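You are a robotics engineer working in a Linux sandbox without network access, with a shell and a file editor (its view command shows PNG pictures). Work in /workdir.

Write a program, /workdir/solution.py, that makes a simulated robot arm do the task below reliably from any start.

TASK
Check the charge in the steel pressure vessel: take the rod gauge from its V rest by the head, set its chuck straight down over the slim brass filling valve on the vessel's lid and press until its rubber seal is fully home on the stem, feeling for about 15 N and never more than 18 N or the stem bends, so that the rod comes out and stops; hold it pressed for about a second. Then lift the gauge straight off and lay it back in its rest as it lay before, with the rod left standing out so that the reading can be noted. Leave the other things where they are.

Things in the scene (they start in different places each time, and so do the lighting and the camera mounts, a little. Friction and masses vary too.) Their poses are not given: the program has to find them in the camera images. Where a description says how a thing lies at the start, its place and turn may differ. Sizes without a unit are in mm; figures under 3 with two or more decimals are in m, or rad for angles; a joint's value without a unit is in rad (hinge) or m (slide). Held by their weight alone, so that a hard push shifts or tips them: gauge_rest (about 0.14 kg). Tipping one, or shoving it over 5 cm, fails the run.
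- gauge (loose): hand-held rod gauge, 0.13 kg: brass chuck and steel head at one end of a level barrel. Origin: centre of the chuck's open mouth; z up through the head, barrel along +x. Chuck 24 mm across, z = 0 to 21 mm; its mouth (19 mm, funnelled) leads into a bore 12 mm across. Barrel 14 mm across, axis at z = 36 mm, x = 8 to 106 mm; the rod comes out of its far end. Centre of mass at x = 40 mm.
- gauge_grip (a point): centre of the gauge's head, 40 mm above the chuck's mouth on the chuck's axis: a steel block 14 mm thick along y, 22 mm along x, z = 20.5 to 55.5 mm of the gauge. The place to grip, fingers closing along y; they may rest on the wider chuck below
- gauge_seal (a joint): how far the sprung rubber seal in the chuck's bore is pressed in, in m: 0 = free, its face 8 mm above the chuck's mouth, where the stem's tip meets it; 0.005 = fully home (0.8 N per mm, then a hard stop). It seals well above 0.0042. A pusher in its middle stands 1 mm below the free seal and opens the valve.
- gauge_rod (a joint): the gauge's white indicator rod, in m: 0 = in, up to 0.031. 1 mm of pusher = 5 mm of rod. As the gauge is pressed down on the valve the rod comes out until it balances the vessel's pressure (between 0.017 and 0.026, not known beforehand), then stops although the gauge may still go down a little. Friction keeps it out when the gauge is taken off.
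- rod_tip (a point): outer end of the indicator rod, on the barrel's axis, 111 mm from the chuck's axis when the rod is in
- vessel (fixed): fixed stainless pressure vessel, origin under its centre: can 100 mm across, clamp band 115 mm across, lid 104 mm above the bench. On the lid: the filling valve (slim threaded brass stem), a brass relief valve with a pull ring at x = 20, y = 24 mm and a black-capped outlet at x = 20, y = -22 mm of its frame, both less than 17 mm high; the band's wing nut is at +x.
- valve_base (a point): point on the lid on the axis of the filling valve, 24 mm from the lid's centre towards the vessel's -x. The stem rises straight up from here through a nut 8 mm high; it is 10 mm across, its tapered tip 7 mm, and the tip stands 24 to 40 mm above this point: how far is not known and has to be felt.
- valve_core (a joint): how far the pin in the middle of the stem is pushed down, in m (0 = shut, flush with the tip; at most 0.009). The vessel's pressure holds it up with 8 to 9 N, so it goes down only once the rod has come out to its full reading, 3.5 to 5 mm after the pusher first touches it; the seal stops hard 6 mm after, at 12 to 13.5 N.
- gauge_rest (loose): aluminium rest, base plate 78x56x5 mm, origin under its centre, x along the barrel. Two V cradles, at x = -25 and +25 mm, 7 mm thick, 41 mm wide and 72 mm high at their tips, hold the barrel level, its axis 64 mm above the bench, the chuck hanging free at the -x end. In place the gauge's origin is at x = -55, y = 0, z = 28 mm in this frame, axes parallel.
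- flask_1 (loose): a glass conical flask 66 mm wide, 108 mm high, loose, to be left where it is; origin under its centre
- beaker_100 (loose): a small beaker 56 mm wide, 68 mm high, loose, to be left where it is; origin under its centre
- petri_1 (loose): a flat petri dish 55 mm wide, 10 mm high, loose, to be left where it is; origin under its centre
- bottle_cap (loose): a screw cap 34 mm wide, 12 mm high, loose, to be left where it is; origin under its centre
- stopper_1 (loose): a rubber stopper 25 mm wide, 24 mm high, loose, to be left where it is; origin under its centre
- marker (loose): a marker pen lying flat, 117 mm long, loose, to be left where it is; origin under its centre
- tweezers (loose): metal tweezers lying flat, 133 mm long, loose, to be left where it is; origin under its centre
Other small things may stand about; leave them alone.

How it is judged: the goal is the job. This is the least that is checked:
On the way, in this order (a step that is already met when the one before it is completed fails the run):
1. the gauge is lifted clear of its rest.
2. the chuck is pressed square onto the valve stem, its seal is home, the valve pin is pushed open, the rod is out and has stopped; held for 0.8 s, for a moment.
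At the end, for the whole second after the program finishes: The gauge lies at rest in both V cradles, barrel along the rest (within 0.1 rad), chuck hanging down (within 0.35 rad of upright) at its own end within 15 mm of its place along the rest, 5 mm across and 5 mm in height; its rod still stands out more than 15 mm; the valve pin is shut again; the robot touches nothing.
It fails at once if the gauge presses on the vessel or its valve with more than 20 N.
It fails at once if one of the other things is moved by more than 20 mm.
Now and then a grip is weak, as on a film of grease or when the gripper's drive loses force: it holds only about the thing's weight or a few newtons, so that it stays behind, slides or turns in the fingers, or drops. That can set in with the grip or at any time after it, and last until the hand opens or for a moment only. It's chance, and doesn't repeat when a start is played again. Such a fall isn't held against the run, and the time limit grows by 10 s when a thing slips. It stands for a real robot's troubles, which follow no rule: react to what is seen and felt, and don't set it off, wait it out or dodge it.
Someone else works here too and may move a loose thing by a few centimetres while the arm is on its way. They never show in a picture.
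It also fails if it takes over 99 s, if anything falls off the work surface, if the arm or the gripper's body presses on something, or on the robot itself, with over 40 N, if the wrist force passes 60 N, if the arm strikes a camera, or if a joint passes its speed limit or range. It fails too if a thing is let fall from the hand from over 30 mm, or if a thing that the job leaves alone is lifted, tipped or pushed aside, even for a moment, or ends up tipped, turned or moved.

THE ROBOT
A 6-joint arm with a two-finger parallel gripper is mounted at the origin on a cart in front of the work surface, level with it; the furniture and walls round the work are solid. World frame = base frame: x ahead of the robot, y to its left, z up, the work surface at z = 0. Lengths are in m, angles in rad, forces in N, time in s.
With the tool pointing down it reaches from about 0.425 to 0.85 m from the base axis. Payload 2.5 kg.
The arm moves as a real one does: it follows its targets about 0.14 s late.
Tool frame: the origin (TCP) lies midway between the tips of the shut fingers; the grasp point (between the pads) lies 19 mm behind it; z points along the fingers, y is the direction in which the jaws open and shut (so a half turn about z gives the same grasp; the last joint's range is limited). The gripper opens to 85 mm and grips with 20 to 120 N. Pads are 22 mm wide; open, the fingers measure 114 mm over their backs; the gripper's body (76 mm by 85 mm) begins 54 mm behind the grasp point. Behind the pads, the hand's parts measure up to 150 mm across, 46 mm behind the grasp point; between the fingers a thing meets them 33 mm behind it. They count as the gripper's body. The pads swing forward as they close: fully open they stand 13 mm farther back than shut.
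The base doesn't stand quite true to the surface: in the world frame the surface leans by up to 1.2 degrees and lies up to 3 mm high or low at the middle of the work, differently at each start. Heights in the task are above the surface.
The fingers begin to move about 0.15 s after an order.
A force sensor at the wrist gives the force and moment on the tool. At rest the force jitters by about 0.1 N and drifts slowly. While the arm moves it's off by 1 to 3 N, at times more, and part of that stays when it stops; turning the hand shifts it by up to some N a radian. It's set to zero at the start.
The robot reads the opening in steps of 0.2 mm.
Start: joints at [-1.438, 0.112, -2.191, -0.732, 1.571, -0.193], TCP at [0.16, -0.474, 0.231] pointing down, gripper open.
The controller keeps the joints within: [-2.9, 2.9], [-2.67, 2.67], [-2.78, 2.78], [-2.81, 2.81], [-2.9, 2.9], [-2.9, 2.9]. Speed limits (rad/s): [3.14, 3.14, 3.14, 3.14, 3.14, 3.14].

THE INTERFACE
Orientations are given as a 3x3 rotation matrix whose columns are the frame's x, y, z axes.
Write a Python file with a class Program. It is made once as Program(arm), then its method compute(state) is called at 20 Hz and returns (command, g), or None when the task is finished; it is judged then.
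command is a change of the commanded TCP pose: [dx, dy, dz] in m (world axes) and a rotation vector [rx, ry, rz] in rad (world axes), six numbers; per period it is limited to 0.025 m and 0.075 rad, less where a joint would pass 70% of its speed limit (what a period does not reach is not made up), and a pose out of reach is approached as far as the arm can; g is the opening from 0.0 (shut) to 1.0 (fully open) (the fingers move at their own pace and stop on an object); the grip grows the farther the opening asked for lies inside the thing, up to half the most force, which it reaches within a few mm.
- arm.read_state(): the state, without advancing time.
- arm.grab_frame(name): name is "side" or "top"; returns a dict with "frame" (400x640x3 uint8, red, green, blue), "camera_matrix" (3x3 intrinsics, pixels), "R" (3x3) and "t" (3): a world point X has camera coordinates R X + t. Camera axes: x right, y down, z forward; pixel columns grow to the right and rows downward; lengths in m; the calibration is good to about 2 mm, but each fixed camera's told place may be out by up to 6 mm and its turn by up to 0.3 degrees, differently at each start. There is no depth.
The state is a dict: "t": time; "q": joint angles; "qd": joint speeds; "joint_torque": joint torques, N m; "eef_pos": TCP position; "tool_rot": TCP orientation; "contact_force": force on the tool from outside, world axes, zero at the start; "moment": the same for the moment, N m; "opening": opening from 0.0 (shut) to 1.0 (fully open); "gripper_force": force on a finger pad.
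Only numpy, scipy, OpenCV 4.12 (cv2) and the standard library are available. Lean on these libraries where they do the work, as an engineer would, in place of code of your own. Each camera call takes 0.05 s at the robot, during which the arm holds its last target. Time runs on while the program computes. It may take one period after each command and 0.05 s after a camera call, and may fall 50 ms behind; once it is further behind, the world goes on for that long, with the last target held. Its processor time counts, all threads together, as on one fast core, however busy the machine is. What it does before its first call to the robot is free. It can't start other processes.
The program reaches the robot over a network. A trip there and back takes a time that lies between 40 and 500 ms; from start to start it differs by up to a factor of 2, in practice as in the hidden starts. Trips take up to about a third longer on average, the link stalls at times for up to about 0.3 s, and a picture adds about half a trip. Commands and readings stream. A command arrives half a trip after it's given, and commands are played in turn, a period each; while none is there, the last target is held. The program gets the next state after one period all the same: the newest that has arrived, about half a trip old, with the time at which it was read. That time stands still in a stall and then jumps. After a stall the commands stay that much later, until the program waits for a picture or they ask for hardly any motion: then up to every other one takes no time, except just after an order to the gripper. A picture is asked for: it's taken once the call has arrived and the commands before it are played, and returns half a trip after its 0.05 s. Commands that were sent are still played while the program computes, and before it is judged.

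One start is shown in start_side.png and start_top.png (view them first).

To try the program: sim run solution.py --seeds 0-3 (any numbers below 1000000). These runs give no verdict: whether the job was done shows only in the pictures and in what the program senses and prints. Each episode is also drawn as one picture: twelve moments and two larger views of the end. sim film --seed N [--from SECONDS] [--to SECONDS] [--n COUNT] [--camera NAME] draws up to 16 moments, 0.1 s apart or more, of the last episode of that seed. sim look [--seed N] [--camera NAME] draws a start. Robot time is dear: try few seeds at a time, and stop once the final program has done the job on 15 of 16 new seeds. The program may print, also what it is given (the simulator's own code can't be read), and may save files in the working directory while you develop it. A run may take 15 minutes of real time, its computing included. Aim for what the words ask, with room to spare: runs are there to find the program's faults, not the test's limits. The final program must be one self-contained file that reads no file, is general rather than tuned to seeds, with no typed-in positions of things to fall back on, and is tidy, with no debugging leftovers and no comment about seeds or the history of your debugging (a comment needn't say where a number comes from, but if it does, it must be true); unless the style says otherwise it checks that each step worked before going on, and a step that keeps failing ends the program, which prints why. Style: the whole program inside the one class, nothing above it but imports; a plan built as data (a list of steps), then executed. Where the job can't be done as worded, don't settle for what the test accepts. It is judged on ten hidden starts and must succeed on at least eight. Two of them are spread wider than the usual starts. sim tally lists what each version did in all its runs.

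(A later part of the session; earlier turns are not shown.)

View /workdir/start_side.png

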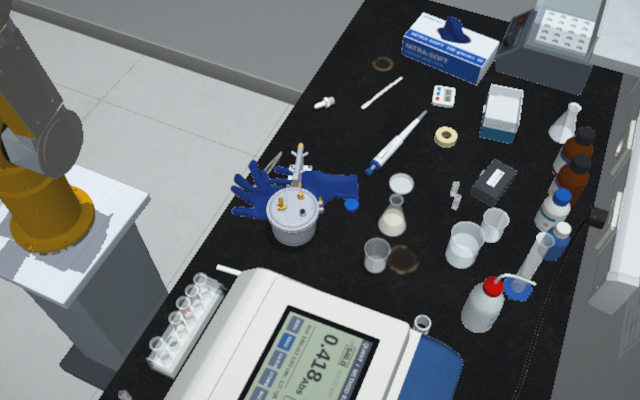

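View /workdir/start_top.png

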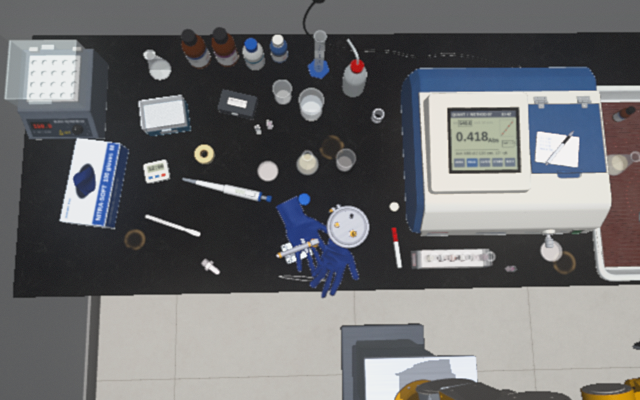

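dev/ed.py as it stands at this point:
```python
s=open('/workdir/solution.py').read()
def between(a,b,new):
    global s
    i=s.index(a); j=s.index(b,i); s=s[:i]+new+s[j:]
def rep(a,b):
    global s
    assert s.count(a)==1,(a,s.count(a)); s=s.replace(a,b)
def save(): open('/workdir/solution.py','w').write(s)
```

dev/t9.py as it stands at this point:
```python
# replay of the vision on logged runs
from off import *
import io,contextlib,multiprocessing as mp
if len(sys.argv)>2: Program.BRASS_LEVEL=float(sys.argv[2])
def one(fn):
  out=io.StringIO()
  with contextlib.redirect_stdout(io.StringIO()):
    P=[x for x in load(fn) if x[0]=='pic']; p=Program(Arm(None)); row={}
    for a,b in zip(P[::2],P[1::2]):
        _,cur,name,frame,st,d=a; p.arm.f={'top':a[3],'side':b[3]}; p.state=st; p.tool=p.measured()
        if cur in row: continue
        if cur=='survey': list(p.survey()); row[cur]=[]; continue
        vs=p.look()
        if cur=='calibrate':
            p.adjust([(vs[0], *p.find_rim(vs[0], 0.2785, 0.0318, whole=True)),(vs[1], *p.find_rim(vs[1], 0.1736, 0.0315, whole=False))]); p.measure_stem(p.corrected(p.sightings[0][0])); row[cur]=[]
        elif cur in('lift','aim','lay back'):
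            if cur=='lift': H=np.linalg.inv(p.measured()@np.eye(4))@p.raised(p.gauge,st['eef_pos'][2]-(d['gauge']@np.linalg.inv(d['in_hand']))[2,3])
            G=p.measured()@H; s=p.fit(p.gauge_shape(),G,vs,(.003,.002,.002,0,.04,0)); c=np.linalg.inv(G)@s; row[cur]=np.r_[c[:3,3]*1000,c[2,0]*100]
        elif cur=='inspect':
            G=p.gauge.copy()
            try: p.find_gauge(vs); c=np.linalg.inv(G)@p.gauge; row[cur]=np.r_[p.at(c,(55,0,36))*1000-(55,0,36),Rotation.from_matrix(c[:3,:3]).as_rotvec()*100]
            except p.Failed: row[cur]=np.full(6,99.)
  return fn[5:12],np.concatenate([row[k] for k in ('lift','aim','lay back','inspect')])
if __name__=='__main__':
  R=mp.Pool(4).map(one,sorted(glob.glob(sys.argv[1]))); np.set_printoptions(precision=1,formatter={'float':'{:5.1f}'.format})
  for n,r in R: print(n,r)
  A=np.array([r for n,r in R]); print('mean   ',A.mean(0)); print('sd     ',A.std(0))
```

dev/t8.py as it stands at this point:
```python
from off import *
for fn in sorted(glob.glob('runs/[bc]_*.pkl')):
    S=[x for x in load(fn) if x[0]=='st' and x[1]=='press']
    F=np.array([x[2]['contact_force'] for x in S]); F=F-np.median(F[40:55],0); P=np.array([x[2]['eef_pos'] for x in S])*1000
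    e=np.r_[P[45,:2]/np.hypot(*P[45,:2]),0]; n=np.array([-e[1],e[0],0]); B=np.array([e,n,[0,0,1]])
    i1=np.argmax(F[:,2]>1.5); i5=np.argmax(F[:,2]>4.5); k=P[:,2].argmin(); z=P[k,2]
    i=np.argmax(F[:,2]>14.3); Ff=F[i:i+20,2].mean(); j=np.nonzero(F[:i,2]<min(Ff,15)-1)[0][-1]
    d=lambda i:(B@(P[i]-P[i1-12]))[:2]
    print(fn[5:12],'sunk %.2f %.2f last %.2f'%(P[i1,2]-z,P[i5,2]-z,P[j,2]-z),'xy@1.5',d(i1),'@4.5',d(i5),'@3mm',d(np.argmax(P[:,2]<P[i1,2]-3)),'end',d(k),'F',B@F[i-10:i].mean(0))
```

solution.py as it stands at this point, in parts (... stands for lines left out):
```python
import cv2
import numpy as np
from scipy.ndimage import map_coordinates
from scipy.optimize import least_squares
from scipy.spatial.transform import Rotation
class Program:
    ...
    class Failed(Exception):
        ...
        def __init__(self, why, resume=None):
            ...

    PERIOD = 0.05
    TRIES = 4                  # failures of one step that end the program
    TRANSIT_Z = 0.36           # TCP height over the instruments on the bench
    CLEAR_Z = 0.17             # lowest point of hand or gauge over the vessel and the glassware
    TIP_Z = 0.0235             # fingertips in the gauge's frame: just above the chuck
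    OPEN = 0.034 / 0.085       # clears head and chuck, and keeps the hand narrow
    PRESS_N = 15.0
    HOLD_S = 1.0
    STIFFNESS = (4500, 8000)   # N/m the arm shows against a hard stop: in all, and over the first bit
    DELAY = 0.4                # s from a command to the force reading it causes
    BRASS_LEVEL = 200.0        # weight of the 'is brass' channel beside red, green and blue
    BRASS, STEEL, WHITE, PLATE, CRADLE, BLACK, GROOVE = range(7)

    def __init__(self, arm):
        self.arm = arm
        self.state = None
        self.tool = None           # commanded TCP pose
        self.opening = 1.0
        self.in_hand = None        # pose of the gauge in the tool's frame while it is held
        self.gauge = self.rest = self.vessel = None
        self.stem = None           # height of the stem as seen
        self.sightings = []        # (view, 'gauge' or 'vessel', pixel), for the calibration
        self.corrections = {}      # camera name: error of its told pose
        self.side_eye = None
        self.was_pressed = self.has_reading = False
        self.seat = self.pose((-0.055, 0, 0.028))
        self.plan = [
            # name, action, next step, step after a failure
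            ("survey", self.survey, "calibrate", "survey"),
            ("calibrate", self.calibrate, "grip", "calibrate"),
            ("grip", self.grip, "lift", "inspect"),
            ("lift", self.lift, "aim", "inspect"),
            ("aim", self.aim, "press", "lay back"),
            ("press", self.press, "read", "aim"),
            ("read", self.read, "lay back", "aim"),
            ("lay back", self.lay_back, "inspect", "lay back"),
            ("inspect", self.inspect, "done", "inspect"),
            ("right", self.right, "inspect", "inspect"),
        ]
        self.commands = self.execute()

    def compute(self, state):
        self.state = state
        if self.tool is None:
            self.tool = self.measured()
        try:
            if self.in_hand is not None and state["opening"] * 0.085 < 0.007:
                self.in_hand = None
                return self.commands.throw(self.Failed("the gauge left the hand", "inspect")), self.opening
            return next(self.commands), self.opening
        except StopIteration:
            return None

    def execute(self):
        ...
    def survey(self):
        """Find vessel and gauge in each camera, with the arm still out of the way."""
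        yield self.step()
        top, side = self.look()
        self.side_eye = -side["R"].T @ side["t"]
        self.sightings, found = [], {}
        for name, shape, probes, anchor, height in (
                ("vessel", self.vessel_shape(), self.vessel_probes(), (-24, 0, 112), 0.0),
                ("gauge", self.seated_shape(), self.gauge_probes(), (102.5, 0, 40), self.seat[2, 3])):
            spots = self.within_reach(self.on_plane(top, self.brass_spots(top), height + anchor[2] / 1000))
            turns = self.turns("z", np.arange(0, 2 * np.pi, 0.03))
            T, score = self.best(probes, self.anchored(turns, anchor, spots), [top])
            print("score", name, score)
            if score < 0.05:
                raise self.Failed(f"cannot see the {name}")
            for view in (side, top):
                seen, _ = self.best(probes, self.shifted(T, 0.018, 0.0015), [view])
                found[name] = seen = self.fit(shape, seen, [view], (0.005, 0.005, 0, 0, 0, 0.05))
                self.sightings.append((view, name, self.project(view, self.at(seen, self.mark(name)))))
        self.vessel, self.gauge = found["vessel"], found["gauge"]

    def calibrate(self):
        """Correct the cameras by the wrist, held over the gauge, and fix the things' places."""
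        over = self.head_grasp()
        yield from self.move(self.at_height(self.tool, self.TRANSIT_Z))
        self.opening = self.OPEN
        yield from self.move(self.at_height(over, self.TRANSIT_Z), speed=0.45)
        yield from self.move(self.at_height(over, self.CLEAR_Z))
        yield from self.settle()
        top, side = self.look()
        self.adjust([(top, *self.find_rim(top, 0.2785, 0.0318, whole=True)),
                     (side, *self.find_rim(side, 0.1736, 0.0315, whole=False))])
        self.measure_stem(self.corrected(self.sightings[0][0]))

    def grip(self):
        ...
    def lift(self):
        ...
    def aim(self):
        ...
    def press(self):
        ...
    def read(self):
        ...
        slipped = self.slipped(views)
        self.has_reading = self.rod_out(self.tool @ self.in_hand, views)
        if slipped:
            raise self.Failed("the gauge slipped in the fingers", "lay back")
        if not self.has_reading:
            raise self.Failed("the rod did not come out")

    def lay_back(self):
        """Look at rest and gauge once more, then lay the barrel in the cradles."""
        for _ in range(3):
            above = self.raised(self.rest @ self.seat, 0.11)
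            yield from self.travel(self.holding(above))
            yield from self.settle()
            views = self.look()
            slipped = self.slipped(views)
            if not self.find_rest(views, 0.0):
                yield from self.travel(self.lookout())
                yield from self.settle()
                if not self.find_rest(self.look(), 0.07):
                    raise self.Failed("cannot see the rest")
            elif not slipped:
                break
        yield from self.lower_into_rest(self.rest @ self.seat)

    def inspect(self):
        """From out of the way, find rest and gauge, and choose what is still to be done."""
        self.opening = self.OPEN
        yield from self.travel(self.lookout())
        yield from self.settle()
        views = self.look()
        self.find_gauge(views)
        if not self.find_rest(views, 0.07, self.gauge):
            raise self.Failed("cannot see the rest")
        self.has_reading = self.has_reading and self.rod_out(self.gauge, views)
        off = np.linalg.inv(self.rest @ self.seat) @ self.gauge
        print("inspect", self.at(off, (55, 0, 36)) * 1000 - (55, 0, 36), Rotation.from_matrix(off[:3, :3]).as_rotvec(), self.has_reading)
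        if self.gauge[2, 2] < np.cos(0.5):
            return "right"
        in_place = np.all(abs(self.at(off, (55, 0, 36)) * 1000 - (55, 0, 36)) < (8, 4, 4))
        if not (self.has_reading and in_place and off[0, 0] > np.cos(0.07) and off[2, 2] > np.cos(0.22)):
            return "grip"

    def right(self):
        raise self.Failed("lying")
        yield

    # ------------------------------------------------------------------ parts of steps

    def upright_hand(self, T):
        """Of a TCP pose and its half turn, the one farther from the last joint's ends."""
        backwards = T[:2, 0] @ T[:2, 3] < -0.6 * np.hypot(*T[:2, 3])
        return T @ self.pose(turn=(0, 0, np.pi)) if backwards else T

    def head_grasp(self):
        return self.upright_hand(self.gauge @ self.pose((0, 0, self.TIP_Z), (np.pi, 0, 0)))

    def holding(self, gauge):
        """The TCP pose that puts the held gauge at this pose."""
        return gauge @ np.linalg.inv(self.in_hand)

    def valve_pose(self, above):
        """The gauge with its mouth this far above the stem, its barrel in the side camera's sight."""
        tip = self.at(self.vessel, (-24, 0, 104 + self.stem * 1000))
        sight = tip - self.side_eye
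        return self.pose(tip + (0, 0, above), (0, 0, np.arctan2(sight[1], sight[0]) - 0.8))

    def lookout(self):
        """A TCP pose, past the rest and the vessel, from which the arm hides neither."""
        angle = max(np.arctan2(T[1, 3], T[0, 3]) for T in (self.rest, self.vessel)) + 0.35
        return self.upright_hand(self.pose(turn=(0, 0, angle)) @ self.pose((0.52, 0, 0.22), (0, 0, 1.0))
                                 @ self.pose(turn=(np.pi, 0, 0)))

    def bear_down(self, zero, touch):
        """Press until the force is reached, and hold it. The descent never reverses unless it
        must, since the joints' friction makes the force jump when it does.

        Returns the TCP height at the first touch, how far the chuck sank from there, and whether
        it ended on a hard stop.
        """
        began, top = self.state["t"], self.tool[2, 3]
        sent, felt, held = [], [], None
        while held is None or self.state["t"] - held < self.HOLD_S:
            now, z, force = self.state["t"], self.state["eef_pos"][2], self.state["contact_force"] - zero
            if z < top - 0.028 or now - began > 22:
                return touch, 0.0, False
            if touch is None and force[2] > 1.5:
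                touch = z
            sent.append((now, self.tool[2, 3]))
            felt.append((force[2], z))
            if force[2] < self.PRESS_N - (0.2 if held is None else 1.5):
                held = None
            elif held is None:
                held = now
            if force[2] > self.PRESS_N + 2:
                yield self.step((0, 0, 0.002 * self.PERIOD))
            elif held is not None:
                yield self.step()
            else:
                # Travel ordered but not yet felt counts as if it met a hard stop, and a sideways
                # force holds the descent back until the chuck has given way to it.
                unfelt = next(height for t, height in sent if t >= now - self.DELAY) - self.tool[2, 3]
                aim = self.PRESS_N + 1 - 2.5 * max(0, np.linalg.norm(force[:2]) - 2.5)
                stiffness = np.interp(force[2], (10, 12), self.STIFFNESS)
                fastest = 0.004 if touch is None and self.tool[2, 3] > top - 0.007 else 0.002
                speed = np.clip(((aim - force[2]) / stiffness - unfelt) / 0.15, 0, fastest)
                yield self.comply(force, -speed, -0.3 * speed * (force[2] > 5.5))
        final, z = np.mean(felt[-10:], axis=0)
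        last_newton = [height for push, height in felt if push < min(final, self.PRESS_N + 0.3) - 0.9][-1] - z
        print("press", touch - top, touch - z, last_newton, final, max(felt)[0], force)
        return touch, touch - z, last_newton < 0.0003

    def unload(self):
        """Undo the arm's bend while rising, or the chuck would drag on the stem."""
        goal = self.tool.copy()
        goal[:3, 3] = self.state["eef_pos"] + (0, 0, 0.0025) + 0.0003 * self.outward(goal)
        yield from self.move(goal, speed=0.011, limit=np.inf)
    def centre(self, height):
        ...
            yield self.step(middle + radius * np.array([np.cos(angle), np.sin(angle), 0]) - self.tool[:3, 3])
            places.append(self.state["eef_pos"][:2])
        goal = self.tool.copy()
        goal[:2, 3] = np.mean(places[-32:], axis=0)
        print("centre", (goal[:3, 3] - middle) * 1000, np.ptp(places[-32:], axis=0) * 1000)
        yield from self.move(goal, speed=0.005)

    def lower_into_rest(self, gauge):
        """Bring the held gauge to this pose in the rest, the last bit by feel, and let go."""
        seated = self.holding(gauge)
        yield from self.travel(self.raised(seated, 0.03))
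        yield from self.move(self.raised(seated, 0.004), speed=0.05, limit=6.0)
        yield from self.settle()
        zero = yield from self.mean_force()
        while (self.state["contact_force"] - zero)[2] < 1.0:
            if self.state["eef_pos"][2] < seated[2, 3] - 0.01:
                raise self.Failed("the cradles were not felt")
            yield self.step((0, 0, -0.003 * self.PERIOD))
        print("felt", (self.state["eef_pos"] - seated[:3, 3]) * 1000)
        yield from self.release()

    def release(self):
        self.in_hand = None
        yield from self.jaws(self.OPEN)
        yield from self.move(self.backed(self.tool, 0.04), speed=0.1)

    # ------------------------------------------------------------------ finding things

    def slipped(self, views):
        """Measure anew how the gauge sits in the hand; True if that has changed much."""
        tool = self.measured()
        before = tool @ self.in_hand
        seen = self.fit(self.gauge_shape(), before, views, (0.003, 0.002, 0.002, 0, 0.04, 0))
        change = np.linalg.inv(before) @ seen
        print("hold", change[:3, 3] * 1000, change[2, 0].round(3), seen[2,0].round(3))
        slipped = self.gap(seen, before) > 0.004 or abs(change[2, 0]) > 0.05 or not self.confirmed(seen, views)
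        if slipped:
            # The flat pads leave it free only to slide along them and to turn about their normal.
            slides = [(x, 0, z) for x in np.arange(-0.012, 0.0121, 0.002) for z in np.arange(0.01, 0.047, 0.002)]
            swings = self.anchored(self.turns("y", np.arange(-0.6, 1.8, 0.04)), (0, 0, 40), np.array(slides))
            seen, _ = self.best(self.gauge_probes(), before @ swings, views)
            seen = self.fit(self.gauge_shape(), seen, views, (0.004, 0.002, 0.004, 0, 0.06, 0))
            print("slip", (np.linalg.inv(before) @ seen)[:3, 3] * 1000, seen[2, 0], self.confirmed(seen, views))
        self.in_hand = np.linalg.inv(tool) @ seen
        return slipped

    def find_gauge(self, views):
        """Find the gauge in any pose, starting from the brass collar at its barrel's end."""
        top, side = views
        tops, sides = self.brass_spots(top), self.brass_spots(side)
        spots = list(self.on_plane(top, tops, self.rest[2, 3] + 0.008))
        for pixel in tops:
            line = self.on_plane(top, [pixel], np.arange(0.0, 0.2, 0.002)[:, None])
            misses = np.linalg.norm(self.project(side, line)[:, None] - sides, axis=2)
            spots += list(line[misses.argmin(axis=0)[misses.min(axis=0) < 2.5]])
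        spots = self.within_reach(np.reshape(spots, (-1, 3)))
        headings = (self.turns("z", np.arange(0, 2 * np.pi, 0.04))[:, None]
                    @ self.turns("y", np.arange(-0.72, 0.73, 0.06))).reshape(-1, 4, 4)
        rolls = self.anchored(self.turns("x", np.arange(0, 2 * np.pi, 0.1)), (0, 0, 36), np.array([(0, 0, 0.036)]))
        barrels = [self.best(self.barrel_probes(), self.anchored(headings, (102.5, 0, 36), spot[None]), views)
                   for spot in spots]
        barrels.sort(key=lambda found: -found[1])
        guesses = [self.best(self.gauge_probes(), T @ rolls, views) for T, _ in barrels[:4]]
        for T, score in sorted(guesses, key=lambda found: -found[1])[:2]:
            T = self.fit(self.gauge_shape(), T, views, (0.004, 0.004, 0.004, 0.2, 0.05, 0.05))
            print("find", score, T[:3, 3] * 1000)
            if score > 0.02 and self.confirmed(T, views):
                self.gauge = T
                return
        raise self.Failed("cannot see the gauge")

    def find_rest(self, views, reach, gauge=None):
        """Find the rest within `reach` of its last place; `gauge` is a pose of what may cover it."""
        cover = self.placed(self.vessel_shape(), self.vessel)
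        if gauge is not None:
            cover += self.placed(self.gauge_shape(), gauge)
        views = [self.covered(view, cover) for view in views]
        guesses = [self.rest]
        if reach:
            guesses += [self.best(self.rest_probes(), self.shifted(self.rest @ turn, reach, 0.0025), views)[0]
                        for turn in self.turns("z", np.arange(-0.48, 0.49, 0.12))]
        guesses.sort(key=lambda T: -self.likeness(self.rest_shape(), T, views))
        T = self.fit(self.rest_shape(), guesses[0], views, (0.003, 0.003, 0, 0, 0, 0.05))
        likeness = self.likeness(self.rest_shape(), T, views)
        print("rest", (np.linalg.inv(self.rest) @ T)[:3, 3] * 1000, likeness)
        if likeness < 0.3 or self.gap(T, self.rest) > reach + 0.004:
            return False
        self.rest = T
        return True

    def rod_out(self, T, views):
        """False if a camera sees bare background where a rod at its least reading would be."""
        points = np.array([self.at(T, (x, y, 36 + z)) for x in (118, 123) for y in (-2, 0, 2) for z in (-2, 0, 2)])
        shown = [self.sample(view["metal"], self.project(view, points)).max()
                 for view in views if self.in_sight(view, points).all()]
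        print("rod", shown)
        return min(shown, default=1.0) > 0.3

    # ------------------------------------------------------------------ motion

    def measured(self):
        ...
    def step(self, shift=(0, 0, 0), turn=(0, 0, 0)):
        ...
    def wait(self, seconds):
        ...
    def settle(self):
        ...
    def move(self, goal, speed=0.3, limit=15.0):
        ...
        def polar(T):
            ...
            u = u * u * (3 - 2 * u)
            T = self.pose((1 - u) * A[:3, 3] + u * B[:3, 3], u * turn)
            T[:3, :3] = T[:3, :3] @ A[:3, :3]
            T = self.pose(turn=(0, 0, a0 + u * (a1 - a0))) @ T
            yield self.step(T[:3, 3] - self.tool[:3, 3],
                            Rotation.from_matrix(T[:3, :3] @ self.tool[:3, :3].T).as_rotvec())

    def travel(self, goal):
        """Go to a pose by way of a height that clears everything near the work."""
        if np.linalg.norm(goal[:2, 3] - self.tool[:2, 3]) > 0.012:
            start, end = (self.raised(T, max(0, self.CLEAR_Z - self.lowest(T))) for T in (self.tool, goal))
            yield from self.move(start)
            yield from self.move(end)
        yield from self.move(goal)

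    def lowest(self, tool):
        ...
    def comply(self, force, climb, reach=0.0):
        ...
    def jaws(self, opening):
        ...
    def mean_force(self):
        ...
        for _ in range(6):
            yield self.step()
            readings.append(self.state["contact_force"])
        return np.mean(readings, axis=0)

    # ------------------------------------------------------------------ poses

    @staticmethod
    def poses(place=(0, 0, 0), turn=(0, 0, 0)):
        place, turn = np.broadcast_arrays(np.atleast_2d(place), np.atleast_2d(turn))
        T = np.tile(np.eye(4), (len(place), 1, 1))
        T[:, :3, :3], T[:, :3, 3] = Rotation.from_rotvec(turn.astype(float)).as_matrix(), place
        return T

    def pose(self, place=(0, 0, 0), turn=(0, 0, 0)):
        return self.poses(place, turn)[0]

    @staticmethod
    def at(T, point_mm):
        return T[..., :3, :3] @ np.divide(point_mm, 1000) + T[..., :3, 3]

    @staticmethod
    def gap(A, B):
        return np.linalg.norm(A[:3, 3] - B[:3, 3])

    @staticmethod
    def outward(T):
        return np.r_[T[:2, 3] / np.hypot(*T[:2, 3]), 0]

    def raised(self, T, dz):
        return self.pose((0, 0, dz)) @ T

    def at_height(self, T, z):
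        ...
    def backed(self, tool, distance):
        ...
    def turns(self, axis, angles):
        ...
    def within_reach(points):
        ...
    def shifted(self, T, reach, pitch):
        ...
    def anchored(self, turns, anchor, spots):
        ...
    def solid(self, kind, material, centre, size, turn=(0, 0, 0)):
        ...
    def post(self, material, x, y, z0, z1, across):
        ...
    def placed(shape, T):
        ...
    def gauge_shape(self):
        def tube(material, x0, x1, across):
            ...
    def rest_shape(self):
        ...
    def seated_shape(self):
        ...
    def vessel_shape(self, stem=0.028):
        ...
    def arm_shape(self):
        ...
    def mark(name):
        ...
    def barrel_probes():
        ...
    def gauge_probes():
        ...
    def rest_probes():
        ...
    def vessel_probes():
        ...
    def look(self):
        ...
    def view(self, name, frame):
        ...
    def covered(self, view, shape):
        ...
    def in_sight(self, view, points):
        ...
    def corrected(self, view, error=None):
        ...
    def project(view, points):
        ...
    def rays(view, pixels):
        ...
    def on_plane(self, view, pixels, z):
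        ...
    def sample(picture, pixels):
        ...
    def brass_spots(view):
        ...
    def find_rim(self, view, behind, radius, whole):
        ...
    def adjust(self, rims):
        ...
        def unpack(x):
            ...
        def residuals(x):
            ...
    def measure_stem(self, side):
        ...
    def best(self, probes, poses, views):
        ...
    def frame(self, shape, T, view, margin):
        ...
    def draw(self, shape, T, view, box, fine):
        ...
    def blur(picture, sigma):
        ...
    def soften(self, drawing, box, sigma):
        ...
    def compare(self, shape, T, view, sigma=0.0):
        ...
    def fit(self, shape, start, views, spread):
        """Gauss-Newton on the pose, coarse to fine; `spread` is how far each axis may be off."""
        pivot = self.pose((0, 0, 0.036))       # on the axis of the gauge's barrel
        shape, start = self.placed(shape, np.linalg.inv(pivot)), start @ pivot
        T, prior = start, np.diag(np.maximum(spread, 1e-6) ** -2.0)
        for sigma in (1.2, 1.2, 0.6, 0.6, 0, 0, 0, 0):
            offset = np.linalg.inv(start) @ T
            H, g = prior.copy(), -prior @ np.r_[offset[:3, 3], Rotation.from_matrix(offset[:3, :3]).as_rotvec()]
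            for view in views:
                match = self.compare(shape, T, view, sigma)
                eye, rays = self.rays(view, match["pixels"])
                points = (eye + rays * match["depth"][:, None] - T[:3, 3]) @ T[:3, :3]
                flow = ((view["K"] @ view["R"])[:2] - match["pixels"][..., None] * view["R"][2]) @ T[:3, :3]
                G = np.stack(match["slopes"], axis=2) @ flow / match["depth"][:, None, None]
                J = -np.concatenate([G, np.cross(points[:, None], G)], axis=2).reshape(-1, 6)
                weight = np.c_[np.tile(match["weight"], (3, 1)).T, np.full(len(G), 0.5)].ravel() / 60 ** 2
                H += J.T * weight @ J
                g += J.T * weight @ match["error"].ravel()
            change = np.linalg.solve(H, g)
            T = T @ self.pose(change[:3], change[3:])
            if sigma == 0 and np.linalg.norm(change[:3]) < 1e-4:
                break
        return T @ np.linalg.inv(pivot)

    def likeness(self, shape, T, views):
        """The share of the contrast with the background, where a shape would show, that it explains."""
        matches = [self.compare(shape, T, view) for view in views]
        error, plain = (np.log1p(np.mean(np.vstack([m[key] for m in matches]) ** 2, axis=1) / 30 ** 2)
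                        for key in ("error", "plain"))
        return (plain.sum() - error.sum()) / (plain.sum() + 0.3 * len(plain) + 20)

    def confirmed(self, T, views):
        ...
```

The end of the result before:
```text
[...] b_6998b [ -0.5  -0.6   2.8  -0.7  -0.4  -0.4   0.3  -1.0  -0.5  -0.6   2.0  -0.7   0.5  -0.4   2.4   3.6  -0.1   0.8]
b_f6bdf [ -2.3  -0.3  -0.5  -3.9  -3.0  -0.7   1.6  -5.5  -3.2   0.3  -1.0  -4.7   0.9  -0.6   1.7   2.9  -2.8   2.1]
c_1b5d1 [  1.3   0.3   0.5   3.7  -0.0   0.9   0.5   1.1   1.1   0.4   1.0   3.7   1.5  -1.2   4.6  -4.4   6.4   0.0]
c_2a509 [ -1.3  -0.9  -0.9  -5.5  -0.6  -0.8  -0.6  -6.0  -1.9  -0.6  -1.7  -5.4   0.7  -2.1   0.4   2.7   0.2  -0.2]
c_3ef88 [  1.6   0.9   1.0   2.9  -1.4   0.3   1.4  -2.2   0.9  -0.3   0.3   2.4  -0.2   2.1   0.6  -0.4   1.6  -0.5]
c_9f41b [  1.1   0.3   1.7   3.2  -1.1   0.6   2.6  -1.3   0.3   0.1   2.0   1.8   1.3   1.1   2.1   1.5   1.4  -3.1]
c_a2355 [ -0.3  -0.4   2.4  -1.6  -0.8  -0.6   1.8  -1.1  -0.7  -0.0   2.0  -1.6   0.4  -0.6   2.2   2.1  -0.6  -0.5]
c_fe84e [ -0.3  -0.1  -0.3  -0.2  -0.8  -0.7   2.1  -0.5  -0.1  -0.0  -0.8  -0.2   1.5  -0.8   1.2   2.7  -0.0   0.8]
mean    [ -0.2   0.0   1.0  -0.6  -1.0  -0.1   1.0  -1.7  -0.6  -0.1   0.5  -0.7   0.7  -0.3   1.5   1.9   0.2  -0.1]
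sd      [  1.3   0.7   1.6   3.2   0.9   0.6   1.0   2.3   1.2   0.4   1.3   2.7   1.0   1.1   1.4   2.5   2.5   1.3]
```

```bash
cd /workdir/dev; python3 - <<'E'
from ed import *
rep('''np.full(len(G), 0.5)].ravel()''','''np.full(len(G), 0.4 * sigma)].ravel()''')
rep('''            ("right", self.right, "inspect", "inspect"),
''','''            ("set down", self.set_down, "inspect", "set down"),
            ("roll upright", self.roll_upright, "inspect", "inspect"),
''')
rep("    PRESS_N = 15.0\n","    MOST_TILT = 0.56           # of the hand, when it deals with a fallen or turned gauge\n    PRESS_N = 15.0\n")
rep("        self.side_eye = None\n","        self.first_views = None\n        self.astray = False        # the gauge may be anywhere, not just in its rest\n")
rep('''        top, side = self.look()
        self.side_eye = -side["R"].T @ side["t"]
''','''        self.first_views = top, side = self.look()
''')
rep("self.corrected(self.sightings[0][0])","self.corrected(self.first_views[1])")
rep('''        sight = tip - self.side_eye
''','''        side = self.first_views[1]
        sight = tip + side["R"].T @ side["t"]
''')
rep('''                self.in_hand = None
                return self.commands.throw''','''                self.in_hand, self.astray = None, True
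                return self.commands.throw''')
between('    def lay_back(self)','    # ------------------------------------------------------------------ parts of steps','''    def lay_back(self):
        """Look at rest and gauge once more, then lay the barrel in the cradles."""
        for _ in range(3):
            above = self.holding(self.raised(self.rest @ self.seat, 0.12))
            if self.tilt(above) > self.MOST_TILT:
                return "set down"
            yield from self.travel(above)
            yield from self.settle()
            views = self.look()
            if self.slipped(views):
                continue
            if not self.find_rest(views, 0.0):
                yield from self.travel(self.lookout())
                yield from self.settle()
                if not self.find_rest(self.look(), 0.08):
                    raise self.Failed("cannot see the rest")
            yield from self.lower_into_rest(self.rest @ self.seat)
            return None
        return "set down"

    def inspect(self):
        """From out of the way, find rest and gauge, and choose what is still to be done."""
        self.opening = self.OPEN
        yield from self.travel(self.lookout())
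        yield from self.settle()
        views = self.look()
        self.astray = True
        if not any(self.find_rest(views, reach, self.rest @ self.seat) for reach in (0.0, 0.08)):
            raise self.Failed("cannot see the rest")
        cradled = self.find_cradled(views)
        if not cradled:
            self.find_fallen(views)
        self.astray = False
        self.has_reading = self.has_reading and self.rod_out(self.gauge, views)
        slide = (np.linalg.inv(self.rest @ self.seat) @ self.gauge)[0, 3]
        roll = self.roll(self.gauge)
        print("inspect", cradled, slide * 1000, roll, self.gauge[:3, 3] * 1000, self.gauge[:3, 0], self.has_reading)
        if abs(roll) > self.MOST_TILT:
            return "roll upright"
        if not (self.has_reading and cradled and abs(slide) < 0.009 and abs(roll) < 0.22):
            return "grip"
        return None

    def set_down(self):
        """A gauge that has swung down in the fingers: put its end on a free spot and lay it over."""
        gauge = self.tool @ self.in_hand
        across = np.r_[gauge[:2, 1], 0] / np.hypot(*gauge[:2, 1])
        ahead = np.cross(across, (0, 0, 1))
        hand = self.pose(turn=-0.8 * self.MOST_TILT * across) @ self.level_hand(self.tool)
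        end = (131 if self.was_pressed else 111, 0, 36)
        hand = self.pose(self.free_spot() + 0.06 * ahead - self.at(hand @ self.in_hand, end)) @ hand
        yield from self.travel(self.raised(hand, 0.1))
        yield from self.settle()
        self.slipped(self.look())
        hand = self.pose(self.free_spot() + 0.06 * ahead - self.at(self.tool @ self.in_hand, end)) @ self.tool
        yield from self.travel(self.raised(hand, 0.015))
        zero = yield from self.feel_down(0.06, speed=0.012)
        arm = self.at(self.tool @ self.in_hand, (0, 0, 40)) - self.at(self.tool @ self.in_hand, end)
        while self.tool[2, 3] > self.rest[2, 3] + 0.02 and np.linalg.norm(self.state["contact_force"] - zero) < 6:
            swing = np.cross(-0.018 * across, arm)
            arm += swing
            yield self.step(swing)
        self.astray = True
        yield from self.release()

    def roll_upright(self):
        """Take a gauge that lies on its side by the barrel, and lay it in the rest turned as far
        upright as the hand can tilt. It may take more than one such turn."""
        roll, cradled = self.roll(self.gauge), self.gap(self.gauge @ self.axis, self.rest @ self.seat @ self.axis) < 0.02
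        cradles = () if cradled else [(self.at(self.rest, (x, 0, 72)), 0.022) for x in (-25, 25)]

        def rolled(T, angle):
            return T @ self.axis @ self.pose(turn=(angle, 0, 0)) @ np.linalg.inv(self.axis)

        def hand(upright, tilt):
            return rolled(upright, tilt) @ self.pose((0.055, 0, 0.028), (np.pi, 0, 0))

        tilts = np.sign(roll) * np.linspace(self.MOST_TILT, -self.MOST_TILT, 15)
        upright, seated = rolled(self.gauge, -roll), self.rest @ self.seat
        takes = [a for a in (tilts if cradled else sorted(tilts[4:-4], key=abs)) if self.has_room(hand(upright, a), cradles)]
        leaves = [b for b in tilts[::-1] if self.has_room(hand(seated, b), ())]
        if not takes or not leaves:
            raise self.Failed("no room for the hand at the fallen gauge")
        turn = np.clip(takes[0] - leaves[0], -abs(roll), abs(roll))
        grasp = self.upright_hand(hand(upright, takes[0]))
        print("roll", roll, takes[0], leaves[0], turn)
        self.opening = self.OPEN
        yield from self.travel(self.backed(grasp, 0.04))
        if cradled:
            yield from self.move(grasp, speed=0.07, limit=7.0)
        else:
            yield from self.move(self.raised(grasp, 0.004), speed=0.07, limit=7.0)
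            yield from self.feel_down(0.008, speed=0.006, needed=False)
            yield from self.move(self.raised(self.measured(), 0.003))
        yield from self.settle()
        if not 0.011 < (yield from self.jaws(0.0)) < 0.017:
            yield from self.release()
            raise self.Failed("the fingers missed the barrel")
        held = np.linalg.inv(self.measured()) @ self.gauge
        self.in_hand = self.pose((0, -self.at(held, (55, 0, 36))[1], 0)) @ held
        yield from self.move(self.raised(self.tool, 0.006), speed=0.04)
        yield from self.lower_into_rest(rolled(seated, roll - turn), above=0.006 if cradled else 0.03)

''')
between('    def lookout(self)','    def bear_down','''    def lookout(self):
        """A TCP pose from which the arm hides neither the rest nor, if need be, the vessel."""
        things = (self.rest, self.vessel) if self.astray else (self.rest,)
        angle = max(np.arctan2(T[1, 3], T[0, 3]) for T in things) + (0.45 if self.astray else 0.33)
        T = self.pose(turn=(0, 0, angle)) @ self.pose((0.54, 0, self.CLEAR_Z + 0.03), (0, 0, 1.0))
        T = T @ self.pose(turn=(np.pi, 0, 0))
        return T if self.tool[:3, 0] @ T[:3, 0] > -0.7 else T @ self.pose(turn=(0, 0, np.pi))

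    def level_hand(self, T):
        """The TCP pose turned to point straight down."""
        return self.pose(T[:3, 3], (0, 0, np.arctan2(T[0, 1], -T[1, 1]))) @ self.pose(turn=(np.pi, 0, 0))

    def has_room(self, tool, posts):
        """Whether the wrist is within reach, and hand and forearm clear the vessel and other posts."""
        balls = [((0, side * y, z), radius) for side in (-1, 1)
                 for y, z, radius in ((22, -8, 11), (24, -30, 12), (34, -55, 18), (48, -90, 20))]
        balls = [(self.at(tool, point), radius / 1000) for point, radius in balls + [((0, 0, -115), 44)]]
        wrist = self.at(tool, (0, 0, -232))
        forearm = np.cross(np.cross((0, 0, 1), self.outward(tool)), tool[:3, 2])
        balls += [(wrist + length * forearm, 0.055) for length in (0.0, 0.1, 0.2)]
        posts = [*posts, (self.at(self.vessel, (0, 0, 106)), 0.06), (self.at(self.vessel, (-24, 0, 144)), 0.008)]
        return np.hypot(*wrist[:2]) > 0.4 and all(
            np.hypot(max(0, np.hypot(*(centre - top)[:2]) - width), max(0, centre[2] - top[2])) > radius
            for centre, radius in balls for top, width in posts)

    def free_spot(self):
        """A place on the bench near the rest with nothing around it."""
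        top = self.corrected(self.first_views[0])
        green = top["image"][..., 1]
        room = cv2.distanceTransform((green < np.percentile(green, 10) + 50).astype("u1"), cv2.DIST_L2, 5)
        spots = self.shifted(self.rest, 0.3, 0.01)[:, :3, 3]
        spots = spots[abs(np.hypot(*spots[:, :2].T) - 0.6) < 0.12]
        room = self.sample(room, self.project(top, spots)) * (spots @ top["R"][2] + top["t"][2]) / top["K"][0, 0]
        away = np.linalg.norm(spots - self.rest[:3, 3], axis=1)
        return spots[np.argmax(np.minimum(np.minimum(room, away - 0.05), 0.1) - 0.05 * away)]

''')
between('    def lower_into_rest(','    def release(','''    def lower_into_rest(self, gauge, above=0.03):
        """Bring the held gauge to this pose in the rest, the last bit by feel, and let go."""
        seated = self.holding(gauge)
        yield from self.travel(self.raised(seated, above), direct=above < 0.01)
        yield from self.move(self.raised(seated, 0.004), speed=0.06, limit=6.0)
        yield from self.feel_down(0.014, speed=0.0035)
        print("felt", (self.state["eef_pos"] - seated[:3, 3]) * 1000)
        yield from self.release()

    def feel_down(self, depth, speed, needed=True):
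        """Go down slowly until something is touched. Returns the force felt before."""
        yield from self.settle()
        zero, floor = (yield from self.mean_force()), self.tool[2, 3] - depth
        while (self.state["contact_force"] - zero)[2] < 1.0:
            if self.tool[2, 3] < floor:
                if not needed:
                    break
                raise self.Failed("felt nothing to set the gauge on")
            yield self.step((0, 0, -speed * self.PERIOD))
        return zero

''')
rep('''    def travel(self, goal):''','''    def travel(self, goal, direct=False):''')
rep('''        if np.linalg.norm(goal[:2, 3] - self.tool[:2, 3]) > 0.012:''','''        if not direct and np.linalg.norm(goal[:2, 3] - self.tool[:2, 3]) > 0.012:''')
between('    def slipped(self','    def find_rest(','''    def slipped(self, views):
        """Measure anew how the gauge sits in the hand; True if that has changed much."""
        tool = self.measured()
        before = tool @ self.in_hand
        seen = self.fit(self.gauge_shape(), before, views, (0.003, 0.002, 0.002, 0, 0.04, 0))
        pitch = before[:3, 2] @ seen[:3, 0]
        print("hold", (np.linalg.inv(before) @ seen)[:3, 3] * 1000, pitch.round(3))
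        if self.gap(seen, before) < 0.0045 and abs(pitch) < 0.075 and self.confirmed(seen, views):
            self.in_hand[:3, 3] = (np.linalg.inv(tool) @ seen)[:3, 3]
            return False
        # The flat pads leave it free only to slide along them and to turn about their normal.
        slides = [(x, 0, z) for x in np.arange(-0.012, 0.0121, 0.002) for z in np.arange(0.014, 0.047, 0.002)]
        swings = self.anchored(self.turns("y", np.arange(-0.6, 1.8, 0.04)), (0, 0, 40), np.array(slides))
        square = tool @ self.pose((0, 0, self.TIP_Z), (np.pi, 0, 0))
        if square[:3, 1] @ before[:3, 1] < 0:
            square = square @ self.pose(turn=(0, 0, np.pi))
        seen, score = self.best(self.gauge_probes(), square @ swings, views)
        seen = self.fit(self.gauge_shape(), seen, views, (0.005, 0.002, 0.005, 0, 0.1, 0))
        print("slip", (np.linalg.inv(square) @ seen @ self.axis)[:3, 3] * 1000 - (0, 0, 36), square[:3, 2] @ seen[:3, 0], score, self.confirmed(seen, views))
        self.in_hand = np.linalg.inv(tool) @ seen
        return True

    def rolls(self, step):
        """Poses all the way round the barrel's axis, in the gauge's frame."""
        return self.axis @ self.turns("x", np.arange(0, 2 * np.pi, step)) @ np.linalg.inv(self.axis)

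    def find_cradled(self, views):
        """Whether the barrel lies in both cradles, however rolled; if so, fix the gauge's pose."""
        slides = self.poses([(x, y, 0) for x in np.arange(-0.014, 0.022, 0.002) for y in (-0.002, 0, 0.002)])
        poses = (self.rest @ self.seat @ slides[:, None] @ self.rolls(0.1)).reshape(-1, 4, 4)
        T, score = self.best(self.gauge_probes(), poses, views)
        T = self.fit(self.gauge_shape(), T, views, (0.003, 0.0015, 0.001, 0.15, 0.01, 0.02))
        print("cradled", score, self.roll(T))
        if score < 0.15 or not self.confirmed(T, views):
            return False
        if abs(self.roll(T)) < 0.12:       # less than the pictures can tell
            T = T @ self.axis @ self.pose(turn=(-self.roll(T), 0, 0)) @ np.linalg.inv(self.axis)
        self.gauge = T
        return True

    def find_fallen(self, views):
        """Find the gauge in any pose, starting from the brass collar at its barrel's end."""
        top, side = views
        tops, sides = self.brass_spots(top), self.brass_spots(side)
        spots = list(self.on_plane(top, tops, self.rest[2, 3] + 0.008))
        for pixel in tops if len(sides) else ():
            line = self.on_plane(top, [pixel], np.arange(0.0, 0.2, 0.002)[:, None])
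            misses = np.linalg.norm(self.project(side, line)[:, None] - sides, axis=2)
            spots += list(line[misses.argmin(axis=0)[misses.min(axis=0) < 2.5]])
        views = [self.covered(view, self.placed(self.vessel_shape(self.stem), self.vessel)) for view in views]
        headings = (self.turns("z", np.arange(0, 2 * np.pi, 0.04))[:, None]
                    @ self.turns("y", np.arange(-0.96, 0.97, 0.08))).reshape(-1, 4, 4)
        barrels = []
        for spot in self.within_reach(np.reshape(spots, (-1, 3))):
            poses = self.anchored(headings, (102.5, 0, 36), spot[None])
            barrels.append(self.best(self.barrel_probes(), poses[self.at(poses, (0, 0, 36))[:, 2] > self.rest[2, 3]], views))
        guesses = [self.best(self.gauge_probes(), T @ self.rolls(0.1), views)
                   for T, score in sorted(barrels, key=lambda found: -found[1])[:4] if score > 0]
        fits = [self.fit(self.gauge_shape(), T, views, (0.008, 0.008, 0.008, 0.3, 0.15, 0.1))
                for T, _ in sorted(guesses, key=lambda found: -found[1])[:2]]
        for T in sorted(fits, key=lambda T: -self.likeness(self.gauge_shape(), T, views)):
            print("fallen", T[:3, 3] * 1000, self.likeness(self.gauge_shape(), T, views), [g[1] for g in guesses])
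            if self.confirmed(T, views):
                self.gauge = T
                return
        raise self.Failed("cannot see the gauge")

''')
rep('''    @staticmethod
    def outward(T):''','''    @staticmethod
    def tilt(tool):
        return np.arccos(np.clip(-tool[2, 2], -1, 1))

    @staticmethod
    def roll(gauge):
        """How far the gauge is turned from upright about its barrel."""
        return np.arctan2(gauge[2, 1], gauge[2, 2])

    @staticmethod
    def outward(T):''')
rep('''        self.plan = [''','''        self.axis = self.pose((0, 0, 0.036))       # the barrel's axis in the gauge's frame
        self.plan = [''')
rep('''        pivot = self.pose((0, 0, 0.036))       # on the axis of the gauge's barrel
        shape, start = self.placed(shape, np.linalg.inv(pivot)), start @ pivot
''','''        shape, start = self.placed(shape, np.linalg.inv(self.axis)), start @ self.axis
''')
rep("return T @ np.linalg.inv(pivot)","return T @ np.linalg.inv(self.axis)")
rep('''np.mean(np.vstack([m[key] for m in matches]) ** 2, axis=1)''','''np.mean(np.vstack([m[key][:, :3] for m in matches]) ** 2, axis=1)''')
save()
E
python3 - <<'E'
s=open('t9.py').read()
s=s.replace("try: p.find_gauge(vs); c=","try:\n                r=[p.find_rest(vs,r,p.rest@p.seat) for r in (0,.08)]; assert all(r),r\n                if MODE: p.find_fallen(vs)\n                else: assert p.find_cradled(vs)\n                c=").replace("if len(sys.argv)>2: Program.BRASS_LEVEL=float(sys.argv[2])","MODE=len(sys.argv)>2")
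open('t9.py','w').write(s)
E
export OMP_NUM_THREADS=1; python3 t9.py 'runs/[bc]_*.pkl'; python3 t9.py 'runs/[bc]_*.pkl' 1
```

```text
b_26156 [ -1.2   1.6   0.2  -1.0  -1.6   0.8  -0.0  -0.8  -1.7   0.5   0.5  -0.4   1.7   0.2  -0.7  -0.0  -0.4  -0.3]
b_37c91 [  1.7   0.0  -0.8   1.4   0.8  -0.1   0.1   1.3   1.1  -0.1  -0.3   0.2  -0.8  -0.0  -1.0   0.0  -1.7   0.9]
b_6998b [ -0.1  -0.6   1.5   1.0  -0.3  -0.4   0.2  -0.5  -0.0  -0.5   0.7   0.7   0.6  -0.1   1.8   0.0  -0.8   0.9]
b_f6bdf [ -2.1  -0.3  -1.1  -3.0  -2.5  -0.5   0.6  -3.8  -3.0   0.3  -1.3  -3.6   1.1  -0.3   1.3   0.0  -2.0   2.5]
c_1b5d1 [  0.5   0.2  -0.4   1.1   0.3   0.9   0.1   1.6  -0.3   0.0   1.0   0.3   1.3  -1.9   1.2   0.0  -0.9   0.9]
c_2a509 [ -1.2  -0.8  -1.4  -4.9  -0.5  -0.7  -0.7  -5.2  -1.9  -0.7  -1.5  -5.2   1.0  -2.0   0.0  -0.0  -0.3  -0.0]
c_3ef88 [  0.7   0.8   0.6   1.2  -0.6   0.1  -0.8  -0.0   0.6  -0.6  -0.8   1.5  -0.4   2.2   0.0  -0.0  -0.1  -0.6]
c_9f41b [ -0.0  -0.2   0.4  -0.2  -0.2   0.6   1.2   1.0  -0.1  -0.2   1.3   0.1   1.8   1.0   1.2  -0.0  -0.7  -3.2]
c_a2355 [  0.4  -0.3   0.7   0.6  -0.6  -0.3   1.0  -0.4   0.1  -0.1   0.1   0.5   0.3  -0.6   1.7  -0.0  -1.1  -0.4]
c_fe84e [ -0.3   0.0  -0.6   0.2  -0.1  -0.7   0.1   1.9  -0.4   0.1  -0.5  -0.1   1.3  -0.6   0.8   0.0  -0.5   0.8]
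mean    [ -0.2   0.0  -0.1  -0.4  -0.5  -0.0   0.2  -0.5  -0.6  -0.1  -0.1  -0.6   0.8  -0.2   0.6   0.0  -0.8   0.1]
sd      [  1.0   0.7   0.9   2.0   0.9   0.6   0.6   2.2   1.2   0.4   0.9   2.0   0.8   1.2   0.9   0.0   0.6   1.4]
b_26156 [ -1.2   1.6   0.2  -1.0  -1.6   0.8  -0.0  -0.8  -1.7   0.5   0.5  -0.4   1.8   0.1  -0.6   3.4  -1.3  -0.5]
b_37c91 [  1.7   0.0  -0.8   1.4   0.8  -0.1   0.1   1.3   1.1  -0.1  -0.3   0.2  -0.6  -0.0  -0.7   3.6  -3.6   0.4]
b_6998b [ -0.1  -0.6   1.5   1.0  -0.3  -0.4   0.2  -0.5  -0.0  -0.5   0.7   0.7   0.4  -0.4   2.5   2.8  -1.1   0.7]
b_f6bdf [ -2.1  -0.3  -1.1  -3.0  -2.5  -0.5   0.6  -3.8  -3.0   0.3  -1.3  -3.6   1.0  -0.5   1.6   1.5  -3.6   1.9]
c_1b5d1 [  0.5   0.2  -0.4   1.1   0.3   0.9   0.1   1.6  -0.3   0.0   1.0   0.3   1.1   0.2  12.1   0.3  15.6  -2.2]
c_2a509 [ -1.2  -0.8  -1.4  -4.9  -0.5  -0.7  -0.7  -5.2  -1.9  -0.7  -1.5  -5.2   1.0  -2.0   0.1   2.5  -0.6  -0.1]
c_3ef88 [  0.7   0.8   0.6   1.2  -0.6   0.1  -0.8  -0.0   0.6  -0.6  -0.8   1.5  -0.4   2.0   0.0   0.4   0.0  -0.7]
c_9f41b [ -0.0  -0.2   0.4  -0.2  -0.2   0.6   1.2   1.0  -0.1  -0.2   1.3   0.1   1.6   1.1   2.1   0.4  -1.0  -3.2]
c_a2355 [  0.4  -0.3   0.7   0.6  -0.6  -0.3   1.0  -0.4   0.1  -0.1   0.1   0.5   0.3  -0.6   2.2   1.6  -1.6  -0.5]
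c_fe84e [ -0.3   0.0  -0.6   0.2  -0.1  -0.7   0.1   1.9  -0.4   0.1  -0.5  -0.1   1.2  -0.6   1.0   1.9  -0.6   0.8]
mean    [ -0.2   0.0  -0.1  -0.4  -0.5  -0.0   0.2  -0.5  -0.6  -0.1  -0.1  -0.6   0.8  -0.1   2.0   1.8   0.2  -0.3]
sd      [  1.0   0.7   0.9   2.0   0.9   0.6   0.6   2.2   1.2   0.4   0.9   2.0   0.8   1.0   3.5   1.2   5.3   1.4]
```

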